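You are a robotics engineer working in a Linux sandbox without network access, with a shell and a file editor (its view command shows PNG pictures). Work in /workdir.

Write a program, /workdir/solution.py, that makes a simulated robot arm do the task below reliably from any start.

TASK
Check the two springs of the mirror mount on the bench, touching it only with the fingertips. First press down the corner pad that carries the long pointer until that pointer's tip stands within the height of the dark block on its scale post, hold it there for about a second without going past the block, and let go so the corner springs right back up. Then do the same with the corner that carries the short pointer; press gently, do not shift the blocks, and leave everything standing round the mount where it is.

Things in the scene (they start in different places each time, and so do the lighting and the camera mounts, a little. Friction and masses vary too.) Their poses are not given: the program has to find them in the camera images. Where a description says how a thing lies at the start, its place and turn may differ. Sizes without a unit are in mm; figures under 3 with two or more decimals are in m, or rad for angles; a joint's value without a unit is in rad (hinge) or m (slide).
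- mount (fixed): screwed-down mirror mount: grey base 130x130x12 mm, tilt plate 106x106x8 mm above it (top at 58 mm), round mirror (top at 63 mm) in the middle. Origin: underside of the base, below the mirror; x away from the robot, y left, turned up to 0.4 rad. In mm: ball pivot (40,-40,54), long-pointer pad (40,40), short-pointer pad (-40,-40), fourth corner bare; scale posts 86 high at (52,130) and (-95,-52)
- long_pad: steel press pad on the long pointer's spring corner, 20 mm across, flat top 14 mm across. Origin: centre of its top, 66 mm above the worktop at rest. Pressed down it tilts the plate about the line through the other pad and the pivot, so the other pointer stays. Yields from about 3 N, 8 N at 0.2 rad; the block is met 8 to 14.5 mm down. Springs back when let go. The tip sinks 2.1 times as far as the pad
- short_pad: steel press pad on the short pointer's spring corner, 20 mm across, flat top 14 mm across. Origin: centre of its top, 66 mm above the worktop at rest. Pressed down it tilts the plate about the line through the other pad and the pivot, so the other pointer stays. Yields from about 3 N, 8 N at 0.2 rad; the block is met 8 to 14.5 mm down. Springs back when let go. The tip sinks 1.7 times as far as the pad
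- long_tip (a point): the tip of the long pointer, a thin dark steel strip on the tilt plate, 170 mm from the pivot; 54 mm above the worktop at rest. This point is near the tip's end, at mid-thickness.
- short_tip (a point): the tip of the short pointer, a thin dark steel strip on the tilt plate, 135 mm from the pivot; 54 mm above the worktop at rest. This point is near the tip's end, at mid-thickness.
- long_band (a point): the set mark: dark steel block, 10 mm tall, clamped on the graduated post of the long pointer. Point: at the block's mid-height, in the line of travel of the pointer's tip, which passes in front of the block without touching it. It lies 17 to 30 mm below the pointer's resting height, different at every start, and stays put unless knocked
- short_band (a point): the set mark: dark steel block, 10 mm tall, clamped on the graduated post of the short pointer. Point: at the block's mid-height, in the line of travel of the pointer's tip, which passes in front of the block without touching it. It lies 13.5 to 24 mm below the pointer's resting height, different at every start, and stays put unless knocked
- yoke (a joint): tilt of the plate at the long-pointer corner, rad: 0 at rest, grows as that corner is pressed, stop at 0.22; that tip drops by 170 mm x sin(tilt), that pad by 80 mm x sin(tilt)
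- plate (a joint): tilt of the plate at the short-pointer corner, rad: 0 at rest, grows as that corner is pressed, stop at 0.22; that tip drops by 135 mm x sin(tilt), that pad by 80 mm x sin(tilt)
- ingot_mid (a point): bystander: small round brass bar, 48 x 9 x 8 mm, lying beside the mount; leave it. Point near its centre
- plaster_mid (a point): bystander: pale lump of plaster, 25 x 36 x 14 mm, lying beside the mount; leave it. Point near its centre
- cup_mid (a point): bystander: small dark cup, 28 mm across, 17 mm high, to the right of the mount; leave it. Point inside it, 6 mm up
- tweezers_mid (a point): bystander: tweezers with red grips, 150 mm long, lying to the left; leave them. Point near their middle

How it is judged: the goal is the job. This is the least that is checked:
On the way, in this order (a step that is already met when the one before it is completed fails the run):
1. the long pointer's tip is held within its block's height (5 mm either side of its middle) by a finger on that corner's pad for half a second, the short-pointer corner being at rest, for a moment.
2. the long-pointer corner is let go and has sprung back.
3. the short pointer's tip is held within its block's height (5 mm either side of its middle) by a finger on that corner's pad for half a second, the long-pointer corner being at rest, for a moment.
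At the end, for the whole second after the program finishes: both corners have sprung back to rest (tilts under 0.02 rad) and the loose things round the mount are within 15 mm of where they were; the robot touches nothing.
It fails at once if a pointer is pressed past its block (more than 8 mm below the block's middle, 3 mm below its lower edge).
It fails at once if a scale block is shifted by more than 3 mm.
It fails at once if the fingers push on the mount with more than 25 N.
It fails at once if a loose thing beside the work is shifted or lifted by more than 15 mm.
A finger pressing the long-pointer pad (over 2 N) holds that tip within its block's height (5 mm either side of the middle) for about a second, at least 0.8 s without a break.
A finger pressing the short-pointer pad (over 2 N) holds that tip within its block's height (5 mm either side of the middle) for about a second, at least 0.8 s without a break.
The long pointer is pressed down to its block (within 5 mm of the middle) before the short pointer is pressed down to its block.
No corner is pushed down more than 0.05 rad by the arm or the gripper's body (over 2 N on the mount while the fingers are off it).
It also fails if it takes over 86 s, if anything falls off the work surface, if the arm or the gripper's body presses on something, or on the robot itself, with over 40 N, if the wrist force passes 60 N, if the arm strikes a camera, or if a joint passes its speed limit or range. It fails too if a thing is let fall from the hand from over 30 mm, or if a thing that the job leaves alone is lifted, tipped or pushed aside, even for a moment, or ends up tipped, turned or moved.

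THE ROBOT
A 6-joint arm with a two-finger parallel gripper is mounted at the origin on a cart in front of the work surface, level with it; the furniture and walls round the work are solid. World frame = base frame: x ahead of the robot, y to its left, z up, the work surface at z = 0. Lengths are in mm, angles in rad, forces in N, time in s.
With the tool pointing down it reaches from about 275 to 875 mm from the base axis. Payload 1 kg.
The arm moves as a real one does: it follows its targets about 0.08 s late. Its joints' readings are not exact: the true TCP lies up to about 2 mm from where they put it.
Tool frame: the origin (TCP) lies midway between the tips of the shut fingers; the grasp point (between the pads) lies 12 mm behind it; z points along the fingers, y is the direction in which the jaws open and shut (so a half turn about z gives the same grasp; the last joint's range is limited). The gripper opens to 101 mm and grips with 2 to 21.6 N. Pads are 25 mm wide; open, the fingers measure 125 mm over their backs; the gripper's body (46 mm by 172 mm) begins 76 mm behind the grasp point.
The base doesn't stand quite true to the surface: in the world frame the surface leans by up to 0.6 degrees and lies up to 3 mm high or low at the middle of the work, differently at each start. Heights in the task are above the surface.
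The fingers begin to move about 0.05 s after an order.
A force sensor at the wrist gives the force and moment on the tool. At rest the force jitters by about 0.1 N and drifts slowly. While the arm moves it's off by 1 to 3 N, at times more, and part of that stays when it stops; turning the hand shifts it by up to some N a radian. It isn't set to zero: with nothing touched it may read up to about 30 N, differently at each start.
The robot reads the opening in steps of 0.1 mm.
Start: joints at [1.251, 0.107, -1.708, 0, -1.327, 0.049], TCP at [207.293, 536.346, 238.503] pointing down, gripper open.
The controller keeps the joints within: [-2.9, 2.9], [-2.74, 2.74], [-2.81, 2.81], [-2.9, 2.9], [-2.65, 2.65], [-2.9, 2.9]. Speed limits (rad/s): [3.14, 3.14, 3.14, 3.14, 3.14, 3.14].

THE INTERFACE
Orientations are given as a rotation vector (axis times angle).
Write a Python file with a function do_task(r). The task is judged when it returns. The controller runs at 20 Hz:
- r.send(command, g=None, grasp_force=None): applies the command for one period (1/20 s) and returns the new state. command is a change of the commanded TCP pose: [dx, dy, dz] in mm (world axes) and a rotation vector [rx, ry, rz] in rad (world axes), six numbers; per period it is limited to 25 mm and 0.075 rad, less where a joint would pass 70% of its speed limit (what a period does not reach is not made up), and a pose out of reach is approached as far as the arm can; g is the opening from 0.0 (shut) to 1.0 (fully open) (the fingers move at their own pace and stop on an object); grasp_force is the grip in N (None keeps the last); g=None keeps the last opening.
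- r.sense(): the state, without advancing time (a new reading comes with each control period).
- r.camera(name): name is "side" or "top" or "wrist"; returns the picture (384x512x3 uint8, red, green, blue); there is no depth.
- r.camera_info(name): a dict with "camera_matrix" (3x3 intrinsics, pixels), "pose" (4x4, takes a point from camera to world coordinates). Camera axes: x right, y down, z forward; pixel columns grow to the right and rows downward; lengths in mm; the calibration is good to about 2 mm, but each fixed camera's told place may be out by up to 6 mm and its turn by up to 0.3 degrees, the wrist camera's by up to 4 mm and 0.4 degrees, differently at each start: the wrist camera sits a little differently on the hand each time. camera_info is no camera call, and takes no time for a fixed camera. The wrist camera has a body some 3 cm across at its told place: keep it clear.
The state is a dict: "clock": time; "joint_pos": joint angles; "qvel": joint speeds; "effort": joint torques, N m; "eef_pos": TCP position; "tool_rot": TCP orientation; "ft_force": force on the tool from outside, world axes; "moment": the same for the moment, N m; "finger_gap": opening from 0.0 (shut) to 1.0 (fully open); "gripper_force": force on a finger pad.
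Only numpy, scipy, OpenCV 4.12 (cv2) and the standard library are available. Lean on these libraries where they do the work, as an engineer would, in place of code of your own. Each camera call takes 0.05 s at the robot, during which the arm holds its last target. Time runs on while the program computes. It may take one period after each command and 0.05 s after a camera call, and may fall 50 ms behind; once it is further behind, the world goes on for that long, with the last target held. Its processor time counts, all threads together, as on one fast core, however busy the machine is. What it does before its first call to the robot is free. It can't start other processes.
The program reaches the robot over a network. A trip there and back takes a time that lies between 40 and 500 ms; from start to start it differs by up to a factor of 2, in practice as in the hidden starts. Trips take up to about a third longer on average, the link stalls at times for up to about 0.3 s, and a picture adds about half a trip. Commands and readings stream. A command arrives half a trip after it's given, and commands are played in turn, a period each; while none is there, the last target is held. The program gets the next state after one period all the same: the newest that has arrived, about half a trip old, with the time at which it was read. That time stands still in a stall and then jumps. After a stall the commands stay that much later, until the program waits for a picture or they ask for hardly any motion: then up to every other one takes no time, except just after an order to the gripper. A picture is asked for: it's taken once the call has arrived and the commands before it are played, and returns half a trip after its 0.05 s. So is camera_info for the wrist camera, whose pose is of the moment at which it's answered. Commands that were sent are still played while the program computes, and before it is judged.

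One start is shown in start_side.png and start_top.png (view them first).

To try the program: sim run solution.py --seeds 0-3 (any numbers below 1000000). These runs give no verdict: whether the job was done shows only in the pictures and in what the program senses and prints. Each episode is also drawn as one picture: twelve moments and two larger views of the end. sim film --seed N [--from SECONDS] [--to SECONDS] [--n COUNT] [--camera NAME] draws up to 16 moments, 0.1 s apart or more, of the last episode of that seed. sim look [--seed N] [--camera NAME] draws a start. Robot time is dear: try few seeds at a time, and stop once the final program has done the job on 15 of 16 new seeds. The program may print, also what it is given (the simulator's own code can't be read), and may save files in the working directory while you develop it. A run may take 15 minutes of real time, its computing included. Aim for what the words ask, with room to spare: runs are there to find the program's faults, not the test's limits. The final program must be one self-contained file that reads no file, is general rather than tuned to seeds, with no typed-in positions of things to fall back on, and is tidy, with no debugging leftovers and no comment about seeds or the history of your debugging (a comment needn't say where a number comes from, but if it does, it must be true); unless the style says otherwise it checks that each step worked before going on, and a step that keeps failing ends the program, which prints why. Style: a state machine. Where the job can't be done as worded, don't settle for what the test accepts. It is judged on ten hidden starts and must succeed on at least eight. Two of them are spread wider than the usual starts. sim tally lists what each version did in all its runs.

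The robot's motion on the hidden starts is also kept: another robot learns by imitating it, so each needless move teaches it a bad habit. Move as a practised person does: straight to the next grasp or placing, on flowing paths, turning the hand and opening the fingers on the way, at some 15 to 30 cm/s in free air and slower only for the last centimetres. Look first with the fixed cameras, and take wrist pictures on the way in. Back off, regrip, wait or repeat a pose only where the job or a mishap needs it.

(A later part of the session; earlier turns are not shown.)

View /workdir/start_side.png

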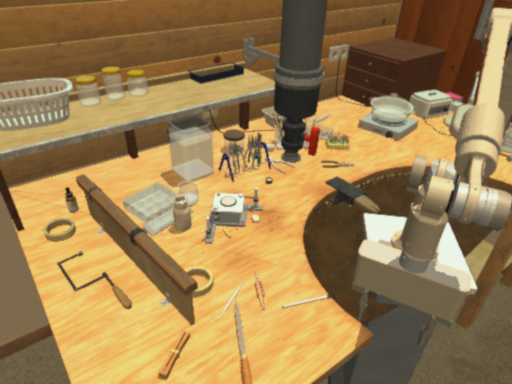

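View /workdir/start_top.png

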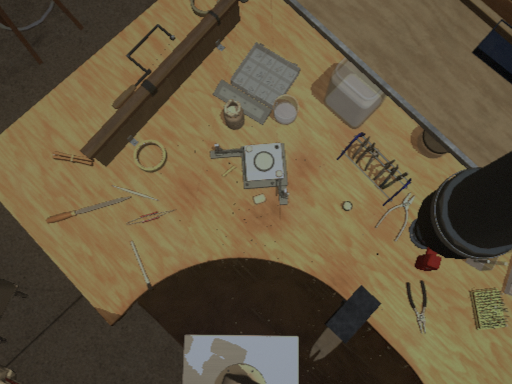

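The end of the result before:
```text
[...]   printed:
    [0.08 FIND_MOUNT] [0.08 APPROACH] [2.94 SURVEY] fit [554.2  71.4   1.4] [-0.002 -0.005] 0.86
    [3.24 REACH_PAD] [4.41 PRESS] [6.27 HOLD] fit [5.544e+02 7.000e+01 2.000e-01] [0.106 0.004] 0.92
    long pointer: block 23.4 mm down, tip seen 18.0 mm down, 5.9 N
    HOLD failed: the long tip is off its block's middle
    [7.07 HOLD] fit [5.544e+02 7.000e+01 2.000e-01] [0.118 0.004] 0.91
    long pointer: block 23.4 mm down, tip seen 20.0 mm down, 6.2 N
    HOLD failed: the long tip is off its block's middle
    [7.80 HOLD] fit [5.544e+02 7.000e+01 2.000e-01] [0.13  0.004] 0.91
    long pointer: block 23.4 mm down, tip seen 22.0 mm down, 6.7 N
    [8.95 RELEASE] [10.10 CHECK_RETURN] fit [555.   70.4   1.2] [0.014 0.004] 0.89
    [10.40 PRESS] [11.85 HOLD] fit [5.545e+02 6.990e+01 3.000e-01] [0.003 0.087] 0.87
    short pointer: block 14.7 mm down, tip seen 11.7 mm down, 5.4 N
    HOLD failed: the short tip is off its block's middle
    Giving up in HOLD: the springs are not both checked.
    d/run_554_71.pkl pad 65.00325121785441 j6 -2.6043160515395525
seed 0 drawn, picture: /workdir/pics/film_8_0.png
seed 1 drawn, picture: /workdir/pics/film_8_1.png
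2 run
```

```bash
cd /workdir; cat > tr.py <<'E'
import pickle,sys,numpy as np
np.set_printoptions(precision=2,suppress=True,linewidth=170)
R=pickle.load(open(sys.argv[1],'rb'))
for i,(c,s,p,t) in enumerate(R['L']):
    if t in sys.argv[2:]: print(t[:4],f"{s['clock']:.2f} cmd {p[2]:.2f} z {s['eef_pos'][2]:.2f}",(s['eef_pos']-p)[:2],s['ft_force'],s['moment'][:2]*10)
E
python3 tr.py d/run_554_71.pkl REACH_PAD PRESS HOLD RELEASE; python3 -c "
import pickle,cv2,numpy as np
I=[]
for f in ('d/run_554_71.pkl','d/run_566_-185.pkl'):
  P=pickle.load(open(f,'rb'))['P'];I.append(np.hstack([P[k][1][:,:,::-1] for k in ((1,2,5,6) if '71' in f else (1,2,4,5))]))
cv2.imwrite('z.png',np.vstack(I))"
```

View /workdir/z.png

```text
REAC 3.37 cmd 155.08 z 154.76 [-0.   -0.03] [  2.02 -13.13  -6.91] [-1.01  2.04]
REAC 3.41 cmd 154.86 z 154.80 [-0.28  0.02] [  2.37 -13.24  -6.63] [-1.19  2.13]
REAC 3.47 cmd 154.25 z 154.68 [-1.37  0.2 ] [  2.18 -13.12  -6.66] [-0.95  2.08]
REAC 3.52 cmd 153.09 z 154.58 [-3.32  0.54] [  2.03 -13.12  -6.86] [-1.06  2.08]
REAC 3.57 cmd 151.22 z 154.67 [-6.21  1.12] [  2.02 -13.19  -7.21] [-1.15  2.05]
REAC 3.62 cmd 148.56 z 154.73 [-10.06   2.1 ] [  2.26 -13.08  -7.17] [-0.98  2.02]
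REAC 3.67 cmd 145.05 z 154.52 [-14.6    3.25] [  1.53 -12.91  -7.12] [-0.97  2.2 ]
REAC 3.72 cmd 140.68 z 153.72 [-19.35   4.28] [  1.89 -13.    -6.84] [-1.07  2.26]
REAC 3.76 cmd 135.49 z 152.57 [-24.32   5.32] [  2.32 -12.7   -7.26] [-0.91  2.24]
REAC 3.81 cmd 129.59 z 150.53 [-28.4    6.06] [  1.87 -13.32  -6.7 ] [-1.03  2.23]
REAC 3.87 cmd 123.12 z 147.20 [-30.46   6.5 ] [  1.07 -13.14  -7.56] [-1.2   2.01]
REAC 3.91 cmd 116.25 z 144.11 [-32.71   6.93] [ -0.04 -12.99  -7.38] [-1.14  1.94]
REAC 3.96 cmd 109.19 z 139.67 [-32.44   6.9 ] [  0.69 -13.01  -8.94] [-1.12  1.66]
REAC 4.02 cmd 102.19 z 133.46 [-29.19   6.27] [  1.45 -12.71  -7.59] [-1.25  1.15]
REAC 4.07 cmd 95.56 z 127.29 [-25.6    5.55] [  2.49 -12.05  -6.26] [-1.29  0.74]
REAC 4.12 cmd 89.62 z 120.44 [-20.94   4.54] [  3.49 -13.74  -5.74] [-1.28  0.32]
REAC 4.16 cmd 84.64 z 114.39 [-16.76   3.59] [  3.59 -13.17  -5.89] [-1.52  0.02]
REAC 4.22 cmd 80.79 z 105.56 [-10.51   2.1 ] [  3.49 -14.15  -6.75] [-1.37 -0.33]
REAC 4.27 cmd 78.08 z 98.05 [-5.95  0.87] [  4.54 -13.9   -6.73] [-1.33 -0.48]
REAC 4.32 cmd 76.34 z 91.21 [-3.11 -0.29] [  4.62 -14.24  -7.88] [-1.67 -1.05]
REAC 4.37 cmd 75.32 z 85.46 [-1.73 -0.51] [  3.51 -13.91  -5.18] [-1.53 -0.42]
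REAC 4.41 cmd 74.67 z 81.19 [ 0.39 -0.66] [  3.14 -13.05  -6.01] [-1.4  -1.35]
PRES 4.47 cmd 74.07 z 76.44 [ 0.93 -1.41] [  3.37 -13.76  -7.52] [-1.89 -1.16]
PRES 4.52 cmd 73.47 z 73.71 [ 0.37 -1.26] [  3.45 -13.57  -7.23] [-1.81 -0.96]
PRES 4.56 cmd 72.87 z 72.65 [ 0.14 -0.79] [  3.05 -13.45  -7.24] [-1.59 -0.9 ]
PRES 4.62 cmd 72.27 z 72.77 [ 0.28 -0.32] [  2.8  -13.46  -7.05] [-1.64 -0.85]
PRES 4.66 cmd 71.67 z 73.42 [0.69 0.01] [  3.03 -13.76  -6.9 ] [-1.61 -0.79]
PRES 4.71 cmd 71.07 z 73.71 [1.18 0.33] [  3.1  -13.78  -6.9 ] [-1.45 -1.16]
PRES 4.77 cmd 70.47 z 73.28 [1.01 0.24] [  2.7  -13.48  -6.96] [-1.66 -0.88]
PRES 4.81 cmd 69.87 z 72.96 [0.93 0.24] [  2.51 -13.42  -7.06] [-1.66 -0.63]
PRES 4.87 cmd 69.27 z 73.12 [1.5  0.56] [  2.87 -13.25  -6.93] [-1.59 -0.76]
PRES 4.92 cmd 68.67 z 73.41 [2.16 0.68] [  2.6  -13.35  -6.83] [-1.62 -0.9 ]
PRES 4.97 cmd 68.07 z 73.10 [2.39 0.67] [  2.71 -13.95  -6.62] [-1.56 -0.95]
PRES 5.02 cmd 67.47 z 72.15 [1.97 0.67] [  2.54 -13.92  -6.39] [-1.45 -0.9 ]
PRES 5.07 cmd 66.87 z 70.94 [1.38 0.58] [  2.24 -13.55  -6.9 ] [-1.58 -0.86]
PRES 5.11 cmd 66.27 z 70.07 [1.06 0.45] [  2.72 -13.35  -6.91] [-1.6  -0.86]
PRES 5.17 cmd 65.67 z 69.12 [0.94 0.38] [  2.62 -13.46  -6.66] [-1.57 -0.79]
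PRES 5.22 cmd 65.07 z 68.50 [0.96 0.45] [  2.76 -13.04  -6.8 ] [-1.54 -0.77]
PRES 5.27 cmd 64.47 z 67.89 [1.   0.45] [  2.85 -13.11  -7.08] [-1.65 -0.9 ]
PRES 5.32 cmd 63.87 z 67.19 [0.93 0.41] [  2.48 -13.34  -6.55] [-1.63 -0.86]
PRES 5.36 cmd 63.27 z 66.60 [0.84 0.38] [  2.69 -13.68  -6.79] [-1.61 -0.81]
PRES 5.42 cmd 62.67 z 65.80 [0.77 0.43] [  2.68 -13.46  -7.08] [-1.56 -0.83]
PRES 5.47 cmd 62.07 z 65.14 [0.74 0.39] [  2.53 -13.45  -6.73] [-1.56 -0.82]
PRES 5.52 cmd 61.47 z 64.56 [0.74 0.38] [  2.5  -13.34  -5.95] [-1.46 -0.78]
PRES 5.57 cmd 60.87 z 64.52 [0.89 0.46] [  2.71 -13.22  -5.27] [-1.57  0.14]
PRES 5.62 cmd 60.27 z 64.38 [0.93 0.47] [  1.7  -13.18  -4.8 ] [-1.42  0.82]
PRES 5.66 cmd 59.67 z 64.12 [1.   0.56] [  1.5  -13.36  -3.71] [-1.22  1.36]
PRES 5.72 cmd 59.07 z 63.91 [1.09 0.59] [  0.83 -13.35  -3.49] [-1.17  2.27]
PRES 5.77 cmd 58.47 z 63.29 [1.12 0.67] [  0.89 -13.11  -3.04] [-0.96  2.53]
PRES 5.81 cmd 57.87 z 62.52 [1.07 0.75] [  0.72 -13.31  -3.04] [-0.69  2.4 ]
PRES 5.87 cmd 57.27 z 61.61 [1.02 0.85] [  0.99 -13.03  -2.64] [-0.4   2.57]
PRES 5.92 cmd 56.67 z 60.99 [1.04 0.91] [  0.4  -12.64  -2.62] [-0.11  2.87]
PRES 5.97 cmd 56.07 z 60.31 [1.02 0.98] [  0.04 -12.73  -2.29] [0.07 3.11]
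PRES 6.02 cmd 55.47 z 59.60 [1.01 1.03] [  0.33 -12.26  -1.95] [0.34 3.32]
PRES 6.07 cmd 54.87 z 58.92 [0.97 1.08] [  0.67 -12.67  -1.28] [0.67 3.45]
PRES 6.12 cmd 54.54 z 58.29 [1.   1.11] [  0.48 -11.97  -1.51] [0.87 3.5 ]
PRES 6.17 cmd 54.37 z 57.66 [0.94 1.17] [  0.38 -12.24  -1.39] [0.98 3.64]
PRES 6.22 cmd 54.29 z 57.14 [0.97 1.21] [  0.08 -11.8   -0.86] [1.06 3.81]
PRES 6.27 cmd 54.24 z 56.63 [0.97 1.24] [ -0.01 -11.94  -0.77] [1.14 4.03]
HOLD 6.32 cmd 54.24 z 56.16 [0.97 1.25] [ -0.19 -11.95  -1.19] [1.29 4.15]
HOLD 6.72 cmd 54.23 z 55.68 [0.99 1.28] [ -0.15 -11.96  -0.86] [1.3 4.2]
HOLD 6.77 cmd 54.14 z 55.67 [0.98 1.26] [ -0.12 -11.94  -0.8 ] [1.31 4.21]
HOLD 6.82 cmd 53.94 z 55.64 [0.95 1.26] [ -0.12 -11.9   -0.9 ] [1.37 4.21]
HOLD 6.86 cmd 53.66 z 55.67 [0.98 1.27] [ -0.11 -11.8   -0.84] [1.25 4.35]
HOLD 6.92 cmd 53.37 z 55.67 [1.   1.27] [ -0.18 -11.87  -0.87] [1.29 4.24]
HOLD 6.97 cmd 53.17 z 55.66 [0.99 1.29] [ -0.16 -11.9   -0.68] [1.16 4.41]
HOLD 7.02 cmd 53.08 z 55.60 [1.01 1.29] [ -0.16 -11.94  -0.68] [1.21 4.47]
HOLD 7.07 cmd 53.07 z 55.43 [1.01 1.29] [ -0.06 -12.06  -0.69] [1.26 4.52]
HOLD 7.12 cmd 53.07 z 55.14 [0.98 1.32] [ -0.45 -11.61  -0.42] [1.3  4.53]
HOLD 7.45 cmd 53.06 z 54.66 [0.98 1.32] [ -0.21 -12.01  -0.52] [1.24 4.63]
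HOLD 7.51 cmd 52.97 z 54.68 [1.  1.3] [ -0.35 -12.05  -0.43] [1.31 4.64]
HOLD 7.55 cmd 52.76 z 54.66 [0.98 1.32] [ -0.29 -12.01  -0.52] [1.34 4.66]
HOLD 7.61 cmd 52.48 z 54.67 [1.   1.32] [ -0.31 -11.95  -0.5 ] [1.39 4.66]
HOLD 7.66 cmd 52.20 z 54.68 [1.   1.33] [ -0.45 -12.    -0.42] [1.31 4.49]
HOLD 7.71 cmd 51.99 z 54.65 [0.99 1.31] [ -0.27 -11.96  -0.44] [1.29 4.71]
HOLD 7.76 cmd 51.90 z 54.60 [1.02 1.31] [ -0.33 -12.25  -0.2 ] [1.29 4.78]
HOLD 7.80 cmd 51.89 z 54.47 [1.02 1.34] [ -0.53 -12.05   0.09] [1.33 4.74]
HOLD 7.86 cmd 51.89 z 54.13 [1.   1.35] [ -0.43 -11.91  -0.31] [1.41 4.8 ]
HOLD 8.19 cmd 51.89 z 53.66 [0.99 1.34] [ -0.26 -11.96  -0.12] [1.5  4.78]
HOLD 8.24 cmd 51.89 z 53.66 [1.01 1.33] [ -0.27 -12.07  -0.08] [1.41 4.94]
HOLD 8.30 cmd 51.89 z 53.69 [1.01 1.35] [ -0.24 -12.06  -0.06] [1.4  4.82]
HOLD 8.35 cmd 51.89 z 53.68 [1.01 1.36] [ -0.23 -12.07  -0.09] [1.41 4.96]
HOLD 8.40 cmd 51.89 z 53.67 [1.01 1.34] [ -0.15 -12.06  -0.06] [1.38 4.89]
HOLD 8.45 cmd 51.89 z 53.68 [1.01 1.33] [ -0.16 -12.01  -0.15] [1.26 4.9 ]
HOLD 8.50 cmd 51.89 z 53.70 [1.01 1.35] [ -0.09 -12.03  -0.05] [1.38 4.82]
HOLD 8.55 cmd 51.89 z 53.70 [1.03 1.35] [ -0.2  -12.    -0.03] [1.3 4.8]
HOLD 8.60 cmd 51.89 z 53.68 [1.02 1.35] [ -0.26 -11.98  -0.12] [1.46 4.94]
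HOLD 8.65 cmd 51.89 z 53.69 [1.03 1.37] [ -0.23 -12.03  -0.12] [1.41 4.82]
HOLD 8.70 cmd 51.89 z 53.66 [1.   1.33] [ -0.27 -12.02  -0.06] [1.39 4.85]
HOLD 8.74 cmd 51.89 z 53.69 [1.01 1.35] [ -0.22 -12.08  -0.07] [1.36 4.98]
HOLD 8.80 cmd 51.89 z 53.69 [1.03 1.37] [ -0.29 -12.05  -0.15] [1.38 4.72]
HOLD 8.84 cmd 51.89 z 53.67 [1.02 1.34] [ -0.22 -12.05  -0.03] [1.4  4.89]
HOLD 8.89 cmd 51.89 z 53.68 [1.02 1.35] [ -0.18 -12.16  -0.08] [1.38 4.88]
HOLD 8.95 cmd 51.89 z 53.67 [1.01 1.33] [ -0.22 -12.04  -0.08] [1.32 4.76]
RELE 9.00 cmd 51.95 z 53.70 [1.02 1.36] [ -0.22 -12.09   0.01] [1.47 4.86]
RELE 9.04 cmd 52.47 z 53.68 [1.   1.37] [ -0.27 -12.06  -0.09] [1.34 4.97]
RELE 9.09 cmd 53.88 z 53.70 [1.05 1.38] [ -0.27 -12.05  -0.07] [1.48 4.86]
RELE 9.15 cmd 56.53 z 53.69 [1.12 1.54] [ -0.16 -12.    -0.04] [1.35 4.91]
RELE 9.20 cmd 60.66 z 53.69 [1.35 2.13] [ -0.25 -12.01  -0.11] [1.47 4.93]
RELE 9.25 cmd 66.26 z 53.72 [2.01 3.57] [ -0.03 -11.95  -0.08] [1.4  4.65]
RELE 9.30 cmd 72.99 z 53.83 [3.23 6.51] [  0.47 -11.69  -0.62] [1.57 3.81]
RELE 9.34 cmd 80.03 z 54.56 [ 5.42 11.63] [  0.64 -12.01  -1.39] [1.68 2.6 ]
RELE 9.39 cmd 86.34 z 56.73 [ 8.65 19.  ] [  1.26 -11.54  -3.16] [2.38 1.05]
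RELE 9.45 cmd 91.20 z 61.16 [12.69 27.91] [ 2.46 -9.82 -4.71] [ 4.03 -1.46]
RELE 9.50 cmd 94.35 z 66.76 [16.49 35.79] [  3.62 -12.23  -7.88] [-0.72 -1.91]
RELE 9.54 cmd 95.83 z 71.72 [18.62 42.1 ] [  2.66 -12.31  -6.99] [-1.11 -0.95]
RELE 9.60 cmd 95.82 z 79.42 [20.28 45.62] [  2.05 -11.97  -6.59] [-1.32 -0.88]
RELE 9.65 cmd 94.47 z 86.43 [22.41 48.48] [  3.24 -13.34  -6.69] [-0.87 -1.09]
RELE 9.69 cmd 91.98 z 91.42 [23.92 49.58] [  4.26 -12.79  -5.39] [-1.16 -1.12]
RELE 9.74 cmd 88.61 z 95.13 [23.29 46.19] [  3.91 -13.73  -5.39] [-1.58 -1.11]
RELE 9.80 cmd 84.64 z 96.27 [19.56 38.94] [  3.13 -14.77  -4.09] [-1.76 -1.02]
RELE 9.85 cmd 80.52 z 95.45 [16.   32.66] [  2.54 -14.1   -5.84] [-1.71 -0.61]
RELE 9.90 cmd 76.90 z 93.71 [12.63 25.34] [  2.52 -13.61  -7.09] [-1.43 -0.86]
RELE 9.95 cmd 74.35 z 91.35 [ 8.62 16.57] [  2.25 -14.15  -7.29] [-2.16 -0.55]
RELE 9.99 cmd 72.94 z 88.53 [ 6.02 10.27] [  2.59 -14.05  -7.44] [-2.42 -0.75]
RELE 10.05 cmd 72.42 z 83.61 [2.87 4.24] [  4.03 -13.69  -5.8 ] [-2.04 -0.78]
RELE 10.10 cmd 72.36 z 79.29 [0.71 1.09] [  3.56 -14.12  -7.22] [-2.12 -0.57]
PRES 10.45 cmd 71.76 z 72.24 [0.57 0.16] [  2.8  -13.37  -6.59] [-1.46 -0.98]
PRES 10.50 cmd 71.16 z 72.17 [0.42 0.1 ] [  2.77 -13.48  -6.97] [-1.58 -0.79]
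PRES 10.55 cmd 70.56 z 72.35 [0.64 0.19] [  2.8  -13.65  -7.08] [-1.59 -0.88]
PRES 10.59 cmd 69.96 z 72.49 [0.83 0.26] [  3.02 -13.33  -6.95] [-1.66 -0.87]
PRES 10.65 cmd 69.36 z 72.38 [0.69 0.21] [  2.72 -13.48  -6.92] [-1.62 -0.75]
PRES 10.69 cmd 68.76 z 72.02 [0.81 0.25] [  2.64 -13.75  -6.93] [-1.59 -0.8 ]
PRES 10.75 cmd 68.16 z 71.41 [1.05 0.29] [  2.91 -13.33  -7.15] [-1.61 -0.98]
PRES 10.80 cmd 67.56 z 70.92 [1.13 0.3 ] [  2.47 -13.21  -6.99] [-1.61 -0.79]
PRES 10.85 cmd 66.96 z 70.46 [1.38 0.31] [  2.59 -13.04  -6.63] [-1.6  -0.82]
PRES 10.90 cmd 66.36 z 69.96 [1.55 0.33] [  3.04 -13.27  -6.57] [-1.57 -0.94]
PRES 10.95 cmd 65.76 z 69.32 [1.47 0.33] [  3.06 -13.14  -6.53] [-1.59 -0.88]
PRES 11.00 cmd 65.16 z 68.53 [1.27 0.33] [  2.84 -13.77  -6.79] [-1.6  -0.77]
PRES 11.05 cmd 64.56 z 67.77 [1.09 0.29] [  2.5  -13.35  -6.63] [-1.67 -0.81]
PRES 11.09 cmd 63.96 z 67.17 [0.97 0.27] [  2.55 -13.67  -6.83] [-1.62 -0.69]
PRES 11.15 cmd 63.36 z 66.42 [0.93 0.3 ] [  2.96 -13.43  -7.31] [-1.64 -0.86]
PRES 11.20 cmd 62.76 z 65.83 [0.91 0.3 ] [  2.74 -13.34  -6.74] [-1.74 -0.95]
PRES 11.25 cmd 62.16 z 65.22 [0.87 0.27] [  2.85 -13.43  -6.12] [-1.61 -0.84]
PRES 11.30 cmd 61.56 z 65.14 [0.9  0.22] [  2.08 -13.51  -5.46] [-1.82  0.41]
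PRES 11.35 cmd 60.96 z 64.97 [0.9  0.21] [  1.94 -13.36  -4.58] [-1.82  1.16]
PRES 11.40 cmd 60.36 z 64.66 [0.87 0.14] [  1.54 -13.75  -3.71] [-2.05  2.28]
PRES 11.45 cmd 59.76 z 64.25 [0.83 0.11] [  1.08 -14.02  -3.29] [-2.12  2.76]
PRES 11.50 cmd 59.16 z 63.46 [0.74 0.09] [  0.83 -14.    -3.01] [-2.29  3.2 ]
PRES 11.54 cmd 58.56 z 62.74 [0.67 0.05] [  0.48 -14.17  -2.52] [-2.27  3.23]
PRES 11.59 cmd 57.96 z 62.01 [0.6  0.03] [  0.25 -13.85  -2.49] [-2.44  3.66]
PRES 11.65 cmd 57.47 z 61.18 [ 0.5 -0. ] [  0.3  -14.33  -2.1 ] [-2.67  3.96]
PRES 11.70 cmd 57.22 z 60.48 [ 0.45 -0.01] [ -0.04 -14.21  -2.35] [-2.76  4.33]
PRES 11.74 cmd 57.09 z 59.86 [ 0.39 -0.04] [  0.28 -14.42  -1.63] [-2.8   4.52]
PRES 11.80 cmd 57.03 z 59.06 [ 0.31 -0.06] [ -0.   -14.    -1.55] [-2.9   4.73]
PRES 11.85 cmd 57.00 z 58.52 [ 0.32 -0.04] [ -0.4  -14.39  -1.04] [-3.    4.79]
HOLD 11.90 cmd 57.00 z 58.12 [ 0.27 -0.06] [ -0.19 -14.17  -1.04] [-2.86  4.92]
HOLD 12.25 cmd 56.98 z 57.78 [ 0.25 -0.1 ] [ -0.13 -14.35  -1.2 ] [-2.79  5.08]
HOLD 12.29 cmd 56.87 z 57.77 [ 0.24 -0.07] [ -0.13 -14.4   -1.16] [-2.85  5.14]
HOLD 12.35 cmd 56.61 z 57.77 [ 0.25 -0.06] [ -0.13 -14.49  -1.2 ] [-2.85  5.03]
HOLD 12.40 cmd 56.26 z 57.78 [ 0.25 -0.08] [ -0.18 -14.5   -1.16] [-3.02  5.  ]
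HOLD 12.45 cmd 55.90 z 57.78 [ 0.25 -0.06] [ -0.17 -14.47  -1.11] [-2.79  5.07]
HOLD 12.50 cmd 55.65 z 57.77 [ 0.26 -0.08] [ -0.28 -14.37  -1.07] [-2.96  5.13]
HOLD 12.54 cmd 55.53 z 57.69 [ 0.23 -0.1 ] [ -0.42 -14.42  -0.95] [-2.97  5.36]
HOLD 12.60 cmd 55.52 z 57.46 [ 0.25 -0.09] [ -0.4  -14.27  -0.74] [-2.91  5.3 ]
HOLD 12.64 cmd 55.63 z 57.17 [ 0.23 -0.07] [ -0.4  -14.33  -0.63] [-2.85  5.47]
HOLD 12.70 cmd 56.61 z 56.77 [ 0.2  -0.11] [ -0.55 -14.3   -0.22] [-2.94  5.47]
HOLD 12.75 cmd 59.08 z 56.56 [ 0.2  -0.11] [ -0.65 -14.46  -0.45] [-2.95  5.47]
HOLD 12.80 cmd 63.28 z 56.47 [ 0.19 -0.1 ] [ -0.49 -14.27  -0.58] [-2.9   5.36]
HOLD 12.85 cmd 68.97 z 56.47 [ 0.19 -0.11] [ -0.47 -14.18  -0.63] [-2.98  5.45]
HOLD 12.90 cmd 75.52 z 56.49 [ 0.17 -0.09] [ -0.15 -14.14  -0.78] [-2.85  5.01]
HOLD 12.95 cmd 82.07 z 56.91 [ 0.16 -0.06] [  0.81 -13.88  -1.26] [-2.48  3.21]
HOLD 13.00 cmd 87.76 z 58.79 [0.21 0.03] [  1.7  -14.71  -2.52] [-2.29  0.84]
HOLD 13.05 cmd 91.95 z 62.71 [0.55 0.2 ] [  2.37 -13.27  -4.51] [-1.97 -1.26]
HOLD 13.10 cmd 94.43 z 68.19 [0.5  0.46] [  2.86 -12.24  -6.88] [-1.47 -1.41]
HOLD 13.14 cmd 95.40 z 72.98 [-0.98  0.47] [  2.54 -11.88  -6.41] [-1.49 -0.7 ]
HOLD 13.20 cmd 95.52 z 80.35 [-1.36  0.3 ] [  2.08 -13.3   -6.28] [-1.58 -0.52]
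```

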